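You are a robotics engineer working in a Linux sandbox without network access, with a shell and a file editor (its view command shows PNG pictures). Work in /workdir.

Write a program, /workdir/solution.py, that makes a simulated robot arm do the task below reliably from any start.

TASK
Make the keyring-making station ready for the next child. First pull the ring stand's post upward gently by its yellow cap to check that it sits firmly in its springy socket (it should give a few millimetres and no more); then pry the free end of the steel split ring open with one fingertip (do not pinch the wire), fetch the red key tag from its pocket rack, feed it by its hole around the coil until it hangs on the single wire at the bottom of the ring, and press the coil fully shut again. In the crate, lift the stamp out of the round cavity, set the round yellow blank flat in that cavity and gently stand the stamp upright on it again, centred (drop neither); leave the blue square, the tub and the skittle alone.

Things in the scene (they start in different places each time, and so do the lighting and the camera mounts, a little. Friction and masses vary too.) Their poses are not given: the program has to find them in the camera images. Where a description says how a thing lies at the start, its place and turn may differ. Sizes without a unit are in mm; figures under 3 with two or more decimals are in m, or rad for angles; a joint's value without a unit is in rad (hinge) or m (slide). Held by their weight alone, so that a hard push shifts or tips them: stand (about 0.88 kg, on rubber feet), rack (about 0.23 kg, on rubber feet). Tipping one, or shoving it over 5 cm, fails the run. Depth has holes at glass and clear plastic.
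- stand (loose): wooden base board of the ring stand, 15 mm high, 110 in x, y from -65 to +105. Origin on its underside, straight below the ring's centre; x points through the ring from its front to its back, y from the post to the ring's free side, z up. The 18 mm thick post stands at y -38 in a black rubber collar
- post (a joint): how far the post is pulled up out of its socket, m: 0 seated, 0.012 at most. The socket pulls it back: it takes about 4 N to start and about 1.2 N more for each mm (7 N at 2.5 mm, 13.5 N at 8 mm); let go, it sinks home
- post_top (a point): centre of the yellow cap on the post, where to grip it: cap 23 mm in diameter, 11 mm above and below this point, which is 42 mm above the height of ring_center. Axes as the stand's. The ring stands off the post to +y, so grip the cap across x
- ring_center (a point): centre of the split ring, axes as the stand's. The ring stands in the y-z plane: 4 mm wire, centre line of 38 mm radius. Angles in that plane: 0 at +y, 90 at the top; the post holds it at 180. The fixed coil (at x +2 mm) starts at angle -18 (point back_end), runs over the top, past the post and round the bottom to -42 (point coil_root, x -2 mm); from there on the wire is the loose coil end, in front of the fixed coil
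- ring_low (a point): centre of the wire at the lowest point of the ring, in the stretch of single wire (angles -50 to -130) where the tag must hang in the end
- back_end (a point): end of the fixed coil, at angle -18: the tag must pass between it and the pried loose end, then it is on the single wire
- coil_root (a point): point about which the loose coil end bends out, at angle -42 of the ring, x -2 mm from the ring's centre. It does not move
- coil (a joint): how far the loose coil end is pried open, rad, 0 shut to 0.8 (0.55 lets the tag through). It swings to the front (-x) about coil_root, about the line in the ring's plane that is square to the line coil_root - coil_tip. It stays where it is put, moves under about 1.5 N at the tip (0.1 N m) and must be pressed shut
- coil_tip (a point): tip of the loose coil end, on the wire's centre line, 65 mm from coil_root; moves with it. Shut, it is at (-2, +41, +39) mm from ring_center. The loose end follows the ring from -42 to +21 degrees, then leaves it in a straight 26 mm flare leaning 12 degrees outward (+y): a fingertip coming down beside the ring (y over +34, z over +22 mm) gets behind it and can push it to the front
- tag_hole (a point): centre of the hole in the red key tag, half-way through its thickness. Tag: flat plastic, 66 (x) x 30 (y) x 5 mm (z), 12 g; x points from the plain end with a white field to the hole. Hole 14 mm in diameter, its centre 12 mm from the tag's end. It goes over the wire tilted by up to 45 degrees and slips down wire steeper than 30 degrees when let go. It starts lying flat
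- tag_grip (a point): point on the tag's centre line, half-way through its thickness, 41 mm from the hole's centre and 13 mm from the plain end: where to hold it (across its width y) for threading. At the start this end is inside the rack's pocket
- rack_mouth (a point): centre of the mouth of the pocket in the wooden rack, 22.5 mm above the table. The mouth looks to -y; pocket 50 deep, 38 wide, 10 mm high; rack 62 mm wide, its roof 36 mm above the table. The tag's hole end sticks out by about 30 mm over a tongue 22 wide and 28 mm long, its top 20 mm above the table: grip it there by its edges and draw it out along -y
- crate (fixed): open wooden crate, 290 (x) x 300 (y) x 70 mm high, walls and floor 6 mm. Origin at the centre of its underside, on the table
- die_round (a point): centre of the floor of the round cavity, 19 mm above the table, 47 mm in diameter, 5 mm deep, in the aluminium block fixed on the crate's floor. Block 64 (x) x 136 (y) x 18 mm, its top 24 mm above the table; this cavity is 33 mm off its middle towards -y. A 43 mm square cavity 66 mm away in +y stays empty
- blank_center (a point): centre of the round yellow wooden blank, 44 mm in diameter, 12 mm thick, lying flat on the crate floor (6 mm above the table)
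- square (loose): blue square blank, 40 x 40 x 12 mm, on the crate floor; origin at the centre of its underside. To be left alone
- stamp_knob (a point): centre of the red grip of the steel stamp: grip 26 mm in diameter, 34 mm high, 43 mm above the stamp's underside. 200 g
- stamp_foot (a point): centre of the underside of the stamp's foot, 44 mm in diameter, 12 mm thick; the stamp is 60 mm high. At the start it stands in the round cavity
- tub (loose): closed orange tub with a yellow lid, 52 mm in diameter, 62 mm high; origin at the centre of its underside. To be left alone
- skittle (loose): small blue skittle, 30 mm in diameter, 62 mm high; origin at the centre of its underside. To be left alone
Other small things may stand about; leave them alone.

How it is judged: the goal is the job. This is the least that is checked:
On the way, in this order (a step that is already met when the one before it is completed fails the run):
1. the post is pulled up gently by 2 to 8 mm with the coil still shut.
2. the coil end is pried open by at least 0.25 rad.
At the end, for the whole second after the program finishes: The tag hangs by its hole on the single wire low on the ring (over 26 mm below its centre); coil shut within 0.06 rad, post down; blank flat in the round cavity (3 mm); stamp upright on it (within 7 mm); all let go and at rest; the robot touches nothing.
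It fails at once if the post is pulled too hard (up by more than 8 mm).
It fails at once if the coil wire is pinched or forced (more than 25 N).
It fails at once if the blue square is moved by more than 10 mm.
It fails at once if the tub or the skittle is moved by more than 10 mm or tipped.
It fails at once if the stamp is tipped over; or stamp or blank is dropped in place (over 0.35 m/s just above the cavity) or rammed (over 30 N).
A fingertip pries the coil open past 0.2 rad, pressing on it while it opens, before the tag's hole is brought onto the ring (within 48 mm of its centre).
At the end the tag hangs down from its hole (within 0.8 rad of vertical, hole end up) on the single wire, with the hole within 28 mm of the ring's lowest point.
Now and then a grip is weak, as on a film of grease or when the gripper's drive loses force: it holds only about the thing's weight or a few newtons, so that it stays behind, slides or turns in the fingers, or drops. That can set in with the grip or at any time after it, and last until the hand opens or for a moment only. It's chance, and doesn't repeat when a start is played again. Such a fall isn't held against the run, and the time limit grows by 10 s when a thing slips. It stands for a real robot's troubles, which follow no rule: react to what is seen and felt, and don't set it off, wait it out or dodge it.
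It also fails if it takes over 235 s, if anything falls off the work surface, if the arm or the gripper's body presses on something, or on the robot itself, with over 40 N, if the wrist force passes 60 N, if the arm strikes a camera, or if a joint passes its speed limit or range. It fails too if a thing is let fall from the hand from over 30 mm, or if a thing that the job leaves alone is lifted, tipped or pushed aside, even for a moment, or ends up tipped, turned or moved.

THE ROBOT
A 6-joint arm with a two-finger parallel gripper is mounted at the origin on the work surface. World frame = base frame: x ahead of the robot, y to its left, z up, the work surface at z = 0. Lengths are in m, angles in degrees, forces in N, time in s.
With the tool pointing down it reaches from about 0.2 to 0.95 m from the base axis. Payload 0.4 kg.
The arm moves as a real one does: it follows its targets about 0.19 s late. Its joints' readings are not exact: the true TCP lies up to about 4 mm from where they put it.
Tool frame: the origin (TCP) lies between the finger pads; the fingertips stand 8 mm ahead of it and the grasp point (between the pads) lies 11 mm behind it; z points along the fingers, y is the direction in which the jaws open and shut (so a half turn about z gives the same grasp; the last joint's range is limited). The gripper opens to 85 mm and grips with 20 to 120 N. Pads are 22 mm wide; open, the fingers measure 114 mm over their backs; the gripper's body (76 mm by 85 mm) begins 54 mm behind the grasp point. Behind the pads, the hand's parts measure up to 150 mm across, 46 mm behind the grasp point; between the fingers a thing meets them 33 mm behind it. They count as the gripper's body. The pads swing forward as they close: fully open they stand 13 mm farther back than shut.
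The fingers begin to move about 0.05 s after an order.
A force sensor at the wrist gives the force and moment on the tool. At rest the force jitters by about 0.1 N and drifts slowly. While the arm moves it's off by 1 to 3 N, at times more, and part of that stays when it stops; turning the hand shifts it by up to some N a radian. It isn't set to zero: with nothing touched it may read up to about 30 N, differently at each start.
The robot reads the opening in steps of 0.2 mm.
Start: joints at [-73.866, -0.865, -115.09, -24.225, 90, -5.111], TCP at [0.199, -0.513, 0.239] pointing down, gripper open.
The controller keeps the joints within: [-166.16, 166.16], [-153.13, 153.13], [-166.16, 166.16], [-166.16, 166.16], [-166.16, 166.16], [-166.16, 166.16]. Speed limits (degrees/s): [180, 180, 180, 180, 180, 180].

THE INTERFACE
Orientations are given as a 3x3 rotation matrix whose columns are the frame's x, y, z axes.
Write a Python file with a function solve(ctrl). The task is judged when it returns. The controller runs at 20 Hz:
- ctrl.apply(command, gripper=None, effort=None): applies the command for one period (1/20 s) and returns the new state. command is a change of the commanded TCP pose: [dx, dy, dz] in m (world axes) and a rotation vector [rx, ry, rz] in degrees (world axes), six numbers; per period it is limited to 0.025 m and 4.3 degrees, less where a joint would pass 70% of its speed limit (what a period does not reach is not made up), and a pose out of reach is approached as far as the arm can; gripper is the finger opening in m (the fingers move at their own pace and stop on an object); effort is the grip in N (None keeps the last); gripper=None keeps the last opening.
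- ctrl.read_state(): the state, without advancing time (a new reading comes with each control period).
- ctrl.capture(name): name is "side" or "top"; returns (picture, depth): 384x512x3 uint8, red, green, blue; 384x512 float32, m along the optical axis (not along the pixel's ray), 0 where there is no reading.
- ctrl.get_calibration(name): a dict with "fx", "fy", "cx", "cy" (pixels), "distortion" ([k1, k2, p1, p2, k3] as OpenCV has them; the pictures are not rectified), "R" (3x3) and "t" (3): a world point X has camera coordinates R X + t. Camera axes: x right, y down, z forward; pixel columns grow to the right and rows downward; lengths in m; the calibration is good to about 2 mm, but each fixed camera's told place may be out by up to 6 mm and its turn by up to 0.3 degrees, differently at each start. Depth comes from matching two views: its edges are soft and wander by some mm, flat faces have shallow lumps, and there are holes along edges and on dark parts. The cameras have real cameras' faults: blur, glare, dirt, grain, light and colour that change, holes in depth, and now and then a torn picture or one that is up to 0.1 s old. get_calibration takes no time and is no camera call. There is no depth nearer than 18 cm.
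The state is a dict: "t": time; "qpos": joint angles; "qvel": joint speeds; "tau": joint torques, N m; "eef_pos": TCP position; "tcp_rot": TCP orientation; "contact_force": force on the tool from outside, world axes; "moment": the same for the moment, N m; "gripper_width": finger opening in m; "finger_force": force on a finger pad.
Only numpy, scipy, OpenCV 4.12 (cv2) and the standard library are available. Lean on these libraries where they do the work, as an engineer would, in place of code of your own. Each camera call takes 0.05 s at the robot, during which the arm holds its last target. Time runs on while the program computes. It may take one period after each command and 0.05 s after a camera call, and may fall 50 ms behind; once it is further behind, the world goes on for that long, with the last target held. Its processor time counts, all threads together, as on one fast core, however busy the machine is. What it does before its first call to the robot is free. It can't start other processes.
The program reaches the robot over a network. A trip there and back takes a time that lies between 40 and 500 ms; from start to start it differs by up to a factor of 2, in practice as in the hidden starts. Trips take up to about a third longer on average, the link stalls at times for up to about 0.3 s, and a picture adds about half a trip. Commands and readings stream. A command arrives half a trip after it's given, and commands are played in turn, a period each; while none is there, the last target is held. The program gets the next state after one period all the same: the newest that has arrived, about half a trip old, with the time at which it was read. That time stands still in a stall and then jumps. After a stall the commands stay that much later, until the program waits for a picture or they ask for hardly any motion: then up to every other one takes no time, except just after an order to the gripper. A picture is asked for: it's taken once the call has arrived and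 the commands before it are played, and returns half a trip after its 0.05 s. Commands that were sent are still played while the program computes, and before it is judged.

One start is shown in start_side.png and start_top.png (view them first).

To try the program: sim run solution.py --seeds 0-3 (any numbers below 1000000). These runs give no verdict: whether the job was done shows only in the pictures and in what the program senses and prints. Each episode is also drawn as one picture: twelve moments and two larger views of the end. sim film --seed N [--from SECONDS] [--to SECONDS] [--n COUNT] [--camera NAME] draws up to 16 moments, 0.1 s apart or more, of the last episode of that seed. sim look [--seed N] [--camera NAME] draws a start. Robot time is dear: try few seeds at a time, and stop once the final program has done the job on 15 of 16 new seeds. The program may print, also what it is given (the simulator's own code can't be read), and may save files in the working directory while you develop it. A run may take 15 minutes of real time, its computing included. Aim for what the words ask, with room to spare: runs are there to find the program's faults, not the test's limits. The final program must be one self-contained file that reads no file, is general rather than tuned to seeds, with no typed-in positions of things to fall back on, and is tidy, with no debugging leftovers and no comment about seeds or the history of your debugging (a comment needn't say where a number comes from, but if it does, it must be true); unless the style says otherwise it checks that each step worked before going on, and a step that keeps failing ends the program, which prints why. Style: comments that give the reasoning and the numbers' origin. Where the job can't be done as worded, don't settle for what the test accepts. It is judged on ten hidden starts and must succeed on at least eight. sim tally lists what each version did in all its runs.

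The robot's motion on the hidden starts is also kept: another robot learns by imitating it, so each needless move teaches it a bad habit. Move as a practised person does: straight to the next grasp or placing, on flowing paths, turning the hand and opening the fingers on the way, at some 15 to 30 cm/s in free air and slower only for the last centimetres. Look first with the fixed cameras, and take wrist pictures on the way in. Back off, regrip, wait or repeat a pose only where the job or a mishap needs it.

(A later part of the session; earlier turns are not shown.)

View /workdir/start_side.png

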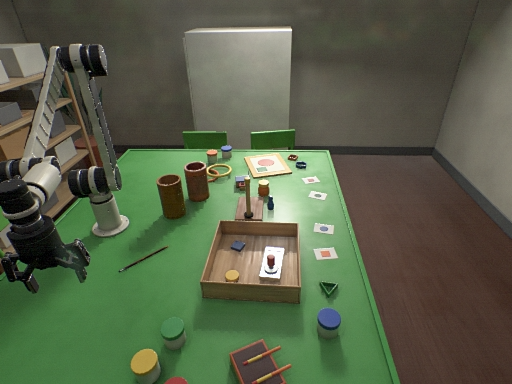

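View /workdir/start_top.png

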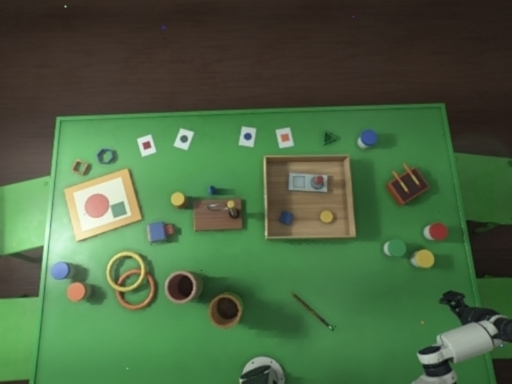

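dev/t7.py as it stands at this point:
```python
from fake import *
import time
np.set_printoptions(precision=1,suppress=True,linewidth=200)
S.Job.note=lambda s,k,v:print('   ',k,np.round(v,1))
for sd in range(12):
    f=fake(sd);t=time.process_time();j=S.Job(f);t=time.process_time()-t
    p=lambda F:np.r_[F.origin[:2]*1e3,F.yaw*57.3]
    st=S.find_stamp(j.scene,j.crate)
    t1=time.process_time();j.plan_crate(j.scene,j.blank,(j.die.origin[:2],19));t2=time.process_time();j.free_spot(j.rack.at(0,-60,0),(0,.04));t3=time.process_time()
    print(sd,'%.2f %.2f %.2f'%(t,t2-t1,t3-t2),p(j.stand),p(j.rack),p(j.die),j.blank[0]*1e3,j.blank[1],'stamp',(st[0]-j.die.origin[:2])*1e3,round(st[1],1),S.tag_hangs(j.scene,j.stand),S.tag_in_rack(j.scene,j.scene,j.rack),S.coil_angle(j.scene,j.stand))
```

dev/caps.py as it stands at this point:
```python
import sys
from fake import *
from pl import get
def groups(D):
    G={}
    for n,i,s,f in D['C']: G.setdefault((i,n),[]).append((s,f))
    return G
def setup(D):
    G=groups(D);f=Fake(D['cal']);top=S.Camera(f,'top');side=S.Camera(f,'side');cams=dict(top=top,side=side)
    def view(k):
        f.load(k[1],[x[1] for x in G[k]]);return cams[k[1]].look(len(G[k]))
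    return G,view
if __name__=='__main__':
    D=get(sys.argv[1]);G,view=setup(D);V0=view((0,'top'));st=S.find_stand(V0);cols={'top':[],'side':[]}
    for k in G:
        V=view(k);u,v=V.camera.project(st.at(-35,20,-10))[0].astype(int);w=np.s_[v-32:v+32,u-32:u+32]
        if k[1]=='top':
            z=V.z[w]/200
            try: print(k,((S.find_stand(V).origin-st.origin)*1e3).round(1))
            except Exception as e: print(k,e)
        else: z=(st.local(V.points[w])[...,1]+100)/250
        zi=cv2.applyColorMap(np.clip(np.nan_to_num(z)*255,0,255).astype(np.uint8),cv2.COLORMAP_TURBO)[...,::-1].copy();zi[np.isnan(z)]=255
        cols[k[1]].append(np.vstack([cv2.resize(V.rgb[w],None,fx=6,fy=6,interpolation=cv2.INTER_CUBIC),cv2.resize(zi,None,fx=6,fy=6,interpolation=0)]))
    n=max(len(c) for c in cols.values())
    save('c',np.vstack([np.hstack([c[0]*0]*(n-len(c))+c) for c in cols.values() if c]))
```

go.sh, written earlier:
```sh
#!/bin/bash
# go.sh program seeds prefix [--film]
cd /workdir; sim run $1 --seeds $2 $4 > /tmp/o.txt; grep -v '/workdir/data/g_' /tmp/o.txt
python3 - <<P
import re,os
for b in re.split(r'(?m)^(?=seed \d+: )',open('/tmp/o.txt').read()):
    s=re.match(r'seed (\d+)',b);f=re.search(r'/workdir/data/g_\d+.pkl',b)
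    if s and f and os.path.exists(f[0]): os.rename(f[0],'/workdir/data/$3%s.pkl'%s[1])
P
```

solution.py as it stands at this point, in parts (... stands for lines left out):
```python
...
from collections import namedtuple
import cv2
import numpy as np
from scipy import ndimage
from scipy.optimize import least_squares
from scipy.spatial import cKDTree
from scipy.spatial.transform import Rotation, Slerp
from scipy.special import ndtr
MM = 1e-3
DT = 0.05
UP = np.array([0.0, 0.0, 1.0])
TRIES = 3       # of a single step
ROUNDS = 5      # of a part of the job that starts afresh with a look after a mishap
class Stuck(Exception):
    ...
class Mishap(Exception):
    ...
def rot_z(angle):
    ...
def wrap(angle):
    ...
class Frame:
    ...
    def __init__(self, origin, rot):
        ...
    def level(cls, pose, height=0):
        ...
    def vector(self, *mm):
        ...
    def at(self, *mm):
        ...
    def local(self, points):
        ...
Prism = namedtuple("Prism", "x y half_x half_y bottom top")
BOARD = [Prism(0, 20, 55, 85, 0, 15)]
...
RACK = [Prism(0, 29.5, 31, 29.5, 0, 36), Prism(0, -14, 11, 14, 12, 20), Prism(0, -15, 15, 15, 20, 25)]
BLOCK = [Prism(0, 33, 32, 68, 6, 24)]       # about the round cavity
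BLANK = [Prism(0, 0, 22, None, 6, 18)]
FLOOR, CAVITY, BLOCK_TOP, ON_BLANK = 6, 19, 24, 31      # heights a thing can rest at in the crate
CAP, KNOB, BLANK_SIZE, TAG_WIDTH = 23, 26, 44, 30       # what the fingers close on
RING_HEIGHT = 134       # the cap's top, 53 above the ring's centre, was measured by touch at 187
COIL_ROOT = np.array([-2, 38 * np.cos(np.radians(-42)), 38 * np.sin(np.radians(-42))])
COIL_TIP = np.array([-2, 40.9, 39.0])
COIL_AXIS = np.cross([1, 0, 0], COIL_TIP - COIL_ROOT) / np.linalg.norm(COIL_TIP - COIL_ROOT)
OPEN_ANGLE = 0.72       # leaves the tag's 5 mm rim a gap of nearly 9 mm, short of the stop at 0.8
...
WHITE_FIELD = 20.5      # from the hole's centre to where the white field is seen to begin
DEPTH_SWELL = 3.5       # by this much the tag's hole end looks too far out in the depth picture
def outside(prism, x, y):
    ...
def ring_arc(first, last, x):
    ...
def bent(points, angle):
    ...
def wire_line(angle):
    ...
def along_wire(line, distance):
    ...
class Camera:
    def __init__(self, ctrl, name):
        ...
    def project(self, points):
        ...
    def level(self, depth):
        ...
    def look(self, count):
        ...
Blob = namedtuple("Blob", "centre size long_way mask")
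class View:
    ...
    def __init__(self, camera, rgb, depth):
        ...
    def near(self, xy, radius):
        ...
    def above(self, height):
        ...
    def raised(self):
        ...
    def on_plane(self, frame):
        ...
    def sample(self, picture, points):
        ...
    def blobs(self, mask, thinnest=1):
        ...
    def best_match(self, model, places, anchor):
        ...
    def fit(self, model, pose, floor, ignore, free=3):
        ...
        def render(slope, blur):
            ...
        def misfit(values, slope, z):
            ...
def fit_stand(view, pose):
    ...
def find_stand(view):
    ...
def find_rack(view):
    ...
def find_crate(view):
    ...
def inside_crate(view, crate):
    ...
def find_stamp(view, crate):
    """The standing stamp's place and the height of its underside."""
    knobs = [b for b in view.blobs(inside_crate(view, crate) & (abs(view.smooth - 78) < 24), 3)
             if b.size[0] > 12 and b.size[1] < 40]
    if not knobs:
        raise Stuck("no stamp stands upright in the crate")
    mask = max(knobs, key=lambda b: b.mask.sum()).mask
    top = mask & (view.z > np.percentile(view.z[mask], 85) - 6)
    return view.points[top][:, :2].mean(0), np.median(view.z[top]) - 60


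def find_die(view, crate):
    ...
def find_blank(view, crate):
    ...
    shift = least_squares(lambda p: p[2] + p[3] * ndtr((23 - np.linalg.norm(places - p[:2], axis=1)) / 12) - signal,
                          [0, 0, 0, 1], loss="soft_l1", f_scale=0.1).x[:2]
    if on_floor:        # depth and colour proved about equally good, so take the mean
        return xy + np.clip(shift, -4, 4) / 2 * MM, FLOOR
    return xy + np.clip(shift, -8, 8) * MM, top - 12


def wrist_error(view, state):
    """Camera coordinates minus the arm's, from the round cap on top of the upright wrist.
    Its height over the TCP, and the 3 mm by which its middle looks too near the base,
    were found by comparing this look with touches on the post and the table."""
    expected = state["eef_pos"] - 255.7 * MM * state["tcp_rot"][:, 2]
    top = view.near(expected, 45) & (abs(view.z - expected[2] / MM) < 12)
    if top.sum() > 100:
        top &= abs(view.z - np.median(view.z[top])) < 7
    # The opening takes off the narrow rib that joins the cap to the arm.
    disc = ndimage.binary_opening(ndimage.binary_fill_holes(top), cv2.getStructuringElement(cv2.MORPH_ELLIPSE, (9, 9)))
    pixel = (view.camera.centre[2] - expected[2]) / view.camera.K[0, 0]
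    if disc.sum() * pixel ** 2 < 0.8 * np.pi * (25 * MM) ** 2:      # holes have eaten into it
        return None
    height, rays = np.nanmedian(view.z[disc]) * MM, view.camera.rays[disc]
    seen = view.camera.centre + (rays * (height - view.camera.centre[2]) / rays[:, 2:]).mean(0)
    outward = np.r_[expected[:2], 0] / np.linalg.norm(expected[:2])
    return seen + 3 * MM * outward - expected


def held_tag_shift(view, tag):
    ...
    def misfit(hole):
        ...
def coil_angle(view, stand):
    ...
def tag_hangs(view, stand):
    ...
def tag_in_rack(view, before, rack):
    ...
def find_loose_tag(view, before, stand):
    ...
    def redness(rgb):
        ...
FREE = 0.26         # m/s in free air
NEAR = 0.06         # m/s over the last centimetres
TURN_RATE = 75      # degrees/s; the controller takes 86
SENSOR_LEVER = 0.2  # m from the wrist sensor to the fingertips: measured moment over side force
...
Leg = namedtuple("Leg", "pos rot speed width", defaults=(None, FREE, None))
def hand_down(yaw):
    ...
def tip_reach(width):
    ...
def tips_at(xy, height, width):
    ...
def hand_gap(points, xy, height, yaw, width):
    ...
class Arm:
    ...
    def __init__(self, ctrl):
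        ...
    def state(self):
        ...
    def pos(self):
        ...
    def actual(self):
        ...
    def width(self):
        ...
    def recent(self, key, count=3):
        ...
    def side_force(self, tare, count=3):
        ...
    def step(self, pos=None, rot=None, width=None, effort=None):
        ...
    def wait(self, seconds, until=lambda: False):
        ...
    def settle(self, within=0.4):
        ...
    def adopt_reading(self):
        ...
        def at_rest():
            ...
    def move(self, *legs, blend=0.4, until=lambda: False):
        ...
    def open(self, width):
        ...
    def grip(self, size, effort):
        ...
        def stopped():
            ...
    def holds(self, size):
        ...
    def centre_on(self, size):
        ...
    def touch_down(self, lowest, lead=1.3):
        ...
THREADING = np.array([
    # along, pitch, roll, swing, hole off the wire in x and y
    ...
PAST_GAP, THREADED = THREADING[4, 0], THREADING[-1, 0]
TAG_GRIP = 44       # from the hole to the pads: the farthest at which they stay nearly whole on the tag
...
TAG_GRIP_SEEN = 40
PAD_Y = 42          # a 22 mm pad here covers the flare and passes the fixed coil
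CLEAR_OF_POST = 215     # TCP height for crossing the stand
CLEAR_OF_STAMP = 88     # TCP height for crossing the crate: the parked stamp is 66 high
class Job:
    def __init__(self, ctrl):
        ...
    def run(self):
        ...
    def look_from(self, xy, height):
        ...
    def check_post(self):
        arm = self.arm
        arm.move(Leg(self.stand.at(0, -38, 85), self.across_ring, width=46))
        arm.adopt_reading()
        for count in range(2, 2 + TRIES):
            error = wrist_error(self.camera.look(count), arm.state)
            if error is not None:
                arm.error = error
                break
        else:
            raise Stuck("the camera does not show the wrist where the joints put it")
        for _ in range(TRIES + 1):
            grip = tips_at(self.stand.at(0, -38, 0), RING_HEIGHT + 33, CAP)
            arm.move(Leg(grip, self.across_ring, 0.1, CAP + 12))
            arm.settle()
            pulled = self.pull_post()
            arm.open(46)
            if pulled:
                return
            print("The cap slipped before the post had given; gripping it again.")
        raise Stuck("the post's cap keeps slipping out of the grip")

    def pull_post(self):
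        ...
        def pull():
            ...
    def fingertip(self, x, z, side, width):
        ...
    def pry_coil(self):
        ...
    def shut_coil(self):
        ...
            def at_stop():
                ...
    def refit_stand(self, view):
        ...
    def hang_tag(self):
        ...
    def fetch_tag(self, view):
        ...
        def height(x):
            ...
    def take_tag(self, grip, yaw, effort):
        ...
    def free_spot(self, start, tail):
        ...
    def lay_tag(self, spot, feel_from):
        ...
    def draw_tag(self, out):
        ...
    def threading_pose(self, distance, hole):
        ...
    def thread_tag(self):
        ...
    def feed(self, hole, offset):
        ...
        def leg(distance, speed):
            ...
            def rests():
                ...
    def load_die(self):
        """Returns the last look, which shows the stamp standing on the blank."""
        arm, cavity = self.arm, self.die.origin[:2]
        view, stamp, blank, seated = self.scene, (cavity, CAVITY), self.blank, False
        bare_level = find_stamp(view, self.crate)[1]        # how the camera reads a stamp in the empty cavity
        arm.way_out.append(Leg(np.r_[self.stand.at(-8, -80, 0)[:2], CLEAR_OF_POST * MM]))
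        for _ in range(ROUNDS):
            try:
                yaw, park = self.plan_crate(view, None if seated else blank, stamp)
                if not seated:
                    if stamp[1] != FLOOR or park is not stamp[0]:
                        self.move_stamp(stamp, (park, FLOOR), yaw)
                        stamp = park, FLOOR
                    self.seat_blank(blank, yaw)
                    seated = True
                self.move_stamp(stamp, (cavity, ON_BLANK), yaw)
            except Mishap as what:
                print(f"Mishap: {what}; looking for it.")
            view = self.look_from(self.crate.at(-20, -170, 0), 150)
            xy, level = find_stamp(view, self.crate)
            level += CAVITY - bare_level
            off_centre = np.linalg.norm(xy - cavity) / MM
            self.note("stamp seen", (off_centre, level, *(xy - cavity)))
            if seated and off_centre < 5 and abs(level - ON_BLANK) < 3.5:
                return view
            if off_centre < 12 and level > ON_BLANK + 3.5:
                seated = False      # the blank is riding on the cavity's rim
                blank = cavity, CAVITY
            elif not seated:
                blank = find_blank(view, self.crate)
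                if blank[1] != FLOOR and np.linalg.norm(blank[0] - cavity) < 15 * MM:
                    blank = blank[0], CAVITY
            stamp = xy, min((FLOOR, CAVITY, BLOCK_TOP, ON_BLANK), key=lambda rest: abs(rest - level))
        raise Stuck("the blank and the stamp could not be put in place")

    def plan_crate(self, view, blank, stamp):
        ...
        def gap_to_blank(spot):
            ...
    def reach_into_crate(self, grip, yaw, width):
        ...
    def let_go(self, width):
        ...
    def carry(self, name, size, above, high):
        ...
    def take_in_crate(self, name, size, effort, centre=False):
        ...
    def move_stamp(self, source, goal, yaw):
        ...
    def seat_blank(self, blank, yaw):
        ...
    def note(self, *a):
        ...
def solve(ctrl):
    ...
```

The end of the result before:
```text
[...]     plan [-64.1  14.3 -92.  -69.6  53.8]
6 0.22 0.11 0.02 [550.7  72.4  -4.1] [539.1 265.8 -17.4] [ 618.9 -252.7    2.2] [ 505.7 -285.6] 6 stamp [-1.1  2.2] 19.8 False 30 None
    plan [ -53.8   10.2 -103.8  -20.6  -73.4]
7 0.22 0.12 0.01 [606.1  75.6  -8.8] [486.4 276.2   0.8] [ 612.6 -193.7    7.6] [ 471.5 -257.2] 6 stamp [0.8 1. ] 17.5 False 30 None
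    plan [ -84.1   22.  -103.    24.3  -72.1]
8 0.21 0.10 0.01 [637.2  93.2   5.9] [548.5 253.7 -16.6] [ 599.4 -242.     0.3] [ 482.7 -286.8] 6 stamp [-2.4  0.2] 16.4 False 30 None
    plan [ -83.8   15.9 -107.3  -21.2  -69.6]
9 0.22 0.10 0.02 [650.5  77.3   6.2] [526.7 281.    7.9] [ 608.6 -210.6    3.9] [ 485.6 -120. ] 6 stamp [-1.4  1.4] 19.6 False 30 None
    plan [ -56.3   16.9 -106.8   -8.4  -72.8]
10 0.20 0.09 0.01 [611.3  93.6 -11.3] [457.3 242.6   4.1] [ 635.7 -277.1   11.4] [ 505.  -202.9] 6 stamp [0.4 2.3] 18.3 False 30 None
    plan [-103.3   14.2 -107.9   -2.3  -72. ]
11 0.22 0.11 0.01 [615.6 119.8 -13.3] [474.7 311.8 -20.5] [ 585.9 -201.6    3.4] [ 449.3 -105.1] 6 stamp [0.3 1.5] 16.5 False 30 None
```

```bash
cd /workdir; cat > dev/ed.py <<'E'
class Ed:
    def __init__(e,f='/workdir/solution.py'): e.f=f;e.s=open(f).read()
    def sub(e,a,b): assert e.s.count(a)==1,(a,e.s.count(a));e.s=e.s.replace(a,b)
    def rep(e,a,b,new): i=e.s.index(a);j=e.s.index(b,i);e.s=e.s[:i]+new+e.s[j:]
    def save(e): open(e.f,'w').write(e.s)
E
cd dev; python3 - <<'E'
from ed import *
e=Ed()
e.sub('''    return view.points[top][:, :2].mean(0), np.median(view.z[top]) - 60
''','''    xy, level = view.points[top][:, :2].mean(0), round(np.median(view.z[top])) - 60
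    knob = [Prism(0, 0, 13, None, level + 26, level + 60)]
    return view.fit(knob, [*xy, 0], level + 12, view.above(110), free=2)[:2], np.median(view.z[top]) - 60
''')
e.sub('''        bare_level = find_stamp(view, self.crate)[1]        # how the camera reads a stamp in the empty cavity
''','''        first_xy, first_level = find_stamp(view, self.crate)    # later looks are compared with this one
''')
e.sub('''            level += CAVITY - bare_level
''','''            xy, level = xy + cavity - first_xy, level + CAVITY - first_level
''')
e.save()
E
python3 t7.py | grep -v plan | cut -c 100-; cd ..; dev/go.sh dev/run.py 6-9 r
```

```text
tamp [0.1 1.2] 17.5 False 30 None
tamp [-0.5 -1.2] 18.3 False 30 None
tamp [0.6 2.8] 18.0 False 30 None
tamp [-2.6  1.7] 17.6 False 30 None
tamp [-0.  -1.1] 17.2 False 30 None
mp [-1.7  1.9] 18.1 False 30 None
tamp [-0.9  1.3] 19.8 False 30 None
tamp [1.1 0.8] 17.5 False 30 None
tamp [-1.4 -1.1] 16.4 False 30 None
tamp [-0.7  1.3] 19.6 False 30 None
stamp [1.2 2.1] 18.3 False 30 None
stamp [0.8 1.1] 16.5 False 30 None
seed 6: ran (7.1 s, 0.27 s of it while the program computed)
  peaks (forces smoothed over 0.04 s; joint_speed as a share of its limit): {'wrist_N': 1.23, 'joint_speed': 0.24}
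  printed:
    Stopped: the camera does not show the wrist where the joints put it.
seed 7: ran (7.43 s, 0.21 s of it while the program computed)
  peaks (forces smoothed over 0.04 s; joint_speed as a share of its limit): {'wrist_N': 1.22, 'joint_speed': 0.24}
  printed:
    Stopped: the camera does not show the wrist where the joints put it.
seed 8: ran (7.82 s, 0.2 s of it while the program computed)
  peaks (forces smoothed over 0.04 s; joint_speed as a share of its limit): {'wrist_N': 1.24, 'joint_speed': 0.21}
  printed:
    Stopped: the camera does not show the wrist where the joints put it.
seed 9: ran (7.42 s, 0.19 s of it while the program computed)
  peaks (forces smoothed over 0.04 s; joint_speed as a share of its limit): {'wrist_N': 1.26, 'joint_speed': 0.2}
  printed:
    Stopped: the camera does not show the wrist where the joints put it.
seed 6 drawn, picture: /workdir/pics/film_31_6.png
seed 7 drawn, picture: /workdir/pics/film_31_7.png
seed 8 drawn, picture: /workdir/pics/film_31_8.png
seed 9 drawn, picture: /workdir/pics/film_31_9.png
4 run
```

```bash
cd /workdir/dev; python3 -W ignore - <<'E'
from caps import *
from scipy import ndimage
for n in 'r1 p0 p2 p3 p4 p5 r6 r7 r8 r9'.split():
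    D=get(n);G,view=setup(D);view((0,'top'));k=[k for k in G if k[1]=='top'][1];G[k]=G[k][:2];V=view(k);s=G[k][-1][0]
    e=s["eef_pos"]-.2557*s["tcp_rot"][:,2];top=V.near(e,45)&(abs(V.z-e[2]*1e3)<12);top&=abs(V.z-np.median(V.z[top]))<7
    disc=ndimage.binary_opening(ndimage.binary_fill_holes(top),cv2.getStructuringElement(2,(9,9)));px=(V.camera.centre[2]-e[2])/350.7
    print(n,round(np.sqrt(disc.sum()/np.pi)*px*1e3,1),px,np.linalg.norm(s['qvel']).round(2))
E
```

```text
r1 21.0 0.0022392749747296146 0.2
p0 21.5 0.002163306339125637 0.11
p2 21.4 0.002239687397264673 0.29
p3 21.3 0.0022336743120702092 0.13
p4 21.1 0.0022461509235782284 0.23
p5 21.0 0.002204006017799687 0.16
r6 21.4 0.0022064615753716195 0.15
r7 20.4 0.0021830563249522154 0.2
r8 21.8 0.0022057490238019117 0.31
r9 20.5 0.0022485291958677543 0.16
```

```bash
cd /workdir/dev; python3 - <<'E'
from ed import *
e=Ed()
e.sub('def wrist_error(view, state):','def wrist_error(view, state, least_radius):')
e.sub('''    if disc.sum() * pixel ** 2 < 0.8 * np.pi * (25 * MM) ** 2:      # holes have eaten into it''','''    if disc.sum() * pixel ** 2 < np.pi * (least_radius * MM) ** 2:''')
e.sub('''        for count in range(2, 2 + TRIES):
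            error = wrist_error(self.camera.look(count), arm.state)''','''        # Whole, the wrist's cap shows a radius of 21 mm; if holes keep eating into it, less must do.
        for count, least_radius in ((2, 19), (4, 18), (4, 13)):
            error = wrist_error(self.camera.look(count), arm.state, least_radius)''')
e.save()
E
cd ..; dev/go.sh dev/run.py 6-9 r
```

```text
seed 6: ran (110.51 s, 0.85 s of it while the program computed)
  peaks (forces smoothed over 0.04 s; joint_speed as a share of its limit): {'wrist_N': 15.28, 'joint_speed': 0.47}
  printed:
    10.6 held [ 7.6708  0.0014 -0.0028]
    13.7 pried 0.949
    20.4 touch -0.0173
    Mishap: the tag slipped out of the fingers; looking for it.
    26.5 moved [-0.0002 -0.0034  0.0679]
    26.5 loose [   0.4523    0.17     -0.0002 -105.       -2.354     1.        1.    ]
    35.4 moved [-0.0009  0.0005 -0.5302]
    35.4 tag [2.8722 0.74  ]
    43.0 fed [82.  0.  0.  0.]
    44.5 rests 0.0049
    50.5 shut [1.     1.9338 1.6648]
    50.5 plan [-94.1603  18.2494 -84.3817 -64.1963  66.3391]
    Mishap: the stamp slipped in the fingers; looking for it.
    73.2 stamp seen [ 1.8744 19.4871 -0.0003  0.0019]
    73.2 plan [-94.1603  18.6854 -83.4722 -70.1958  66.2583]
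    82.9 stood [ 1.     -0.0004]
    90.6 seat 0.0004
    98.4 stood [ 1. -0.]
    100.2 stamp seen [ 7.7261 29.3476 -0.0006 -0.0077]
    106.8 stood [1.     0.0003]
    108.5 stamp seen [ 0.3947 30.1277  0.0004 -0.0001]
    The station is ready.
seed 7: ran (84.85 s, 0.59 s of it while the program computed)
  peaks (forces smoothed over 0.04 s; joint_speed as a share of its limit): {'wrist_N': 13.59, 'joint_speed': 0.48}
  printed:
    10.8 held [ 7.7569  0.0009 -0.0021]
    14.1 pried 0.9672
    20.5 touch 0.0862
    24.6 moved [ 0.0006 -0.001   0.2561]
    24.6 tag [-2.258  0.72 ]
    32.4 fed [82.  0.  0.  0.]
    33.8 rests 0.0049
    39.1 shut [ 1.     -0.142   1.5377]
    39.1 plan [ -53.4033   10.1285 -106.8623   -9.9955  -72.4515]
    49.3 stood [ 1.     -0.0002]
    Mishap: the blank slipped in the fingers; looking for it.
    54.6 stamp seen [74.9246  5.5328 -0.0021 -0.0749]
    54.6 plan [-128.4033   12.0092  -69.4007  -70.0415   85.5943]
    62.8 stood [1.     0.0005]
    69.2 seat 0.0051
    73.1 seat 0.0003
    80.9 stood [ 1. -0.]
    82.8 stamp seen [ 3.364  32.3102  0.0031  0.0013]
    The station is ready.
seed 8: ran (70.42 s, 0.41 s of it while the program computed)
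  peaks (forces smoothed over 0.04 s; joint_speed as a share of its limit): {'wrist_N': 13.56, 'joint_speed': 0.46}
  printed:
    11.1 held [ 7.5716  0.0015 -0.0027]
    14.2 pried 0.9704
    20.6 touch -0.3973
    25.6 moved [-0.0004 -0.0031 -0.9029]
    25.6 tag [-1.3756  0.71  ]
    33.4 fed [82.  0.  0.  0.]
    34.7 rests 0.0046
    40.3 shut [1.     0.3115 1.5276]
    40.3 plan [ -84.673    22.2367 -104.5852   10.5193  -74.6775]
    49.9 stood [ 1.     -0.0001]
    58.0 seat 0.0003
    66.4 stood [1.     0.0003]
    68.3 stamp seen [ 0.3964 30.544  -0.0002 -0.0004]
    The station is ready.
seed 9: ran (67.82 s, 0.39 s of it while the program computed)
  peaks (forces smoothed over 0.04 s; joint_speed as a share of its limit): {'wrist_N': 10.52, 'joint_speed': 0.48}
  printed:
    11.5 held [ 7.4052  0.0012 -0.0022]
    14.6 pried 0.9675
    20.6 touch 1.2251
    24.8 moved [ 0.0007 -0.0021 -0.7969]
    24.8 tag [0.52 0.78]
    32.4 fed [82.  0.  0.  0.]
    33.5 rests 0.0041
    38.9 shut [ 1.    -0.105  1.461]
    38.9 plan [ -84.2905   15.8836 -108.7323    8.3912  -70.772 ]
    48.4 stood [ 1.     -0.0001]
    56.3 seat 0.0001
    63.9 stood [1.     0.0002]
    65.7 stamp seen [ 0.4291 29.9109  0.0004  0.0002]
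    The station is ready.
seed 6 drawn, picture: /workdir/pics/film_35_6.png
seed 7 drawn, picture: /workdir/pics/film_35_7.png
seed 8 drawn, picture: /workdir/pics/film_35_8.png
seed 9 drawn, picture: /workdir/pics/film_35_9.png
4 run
```

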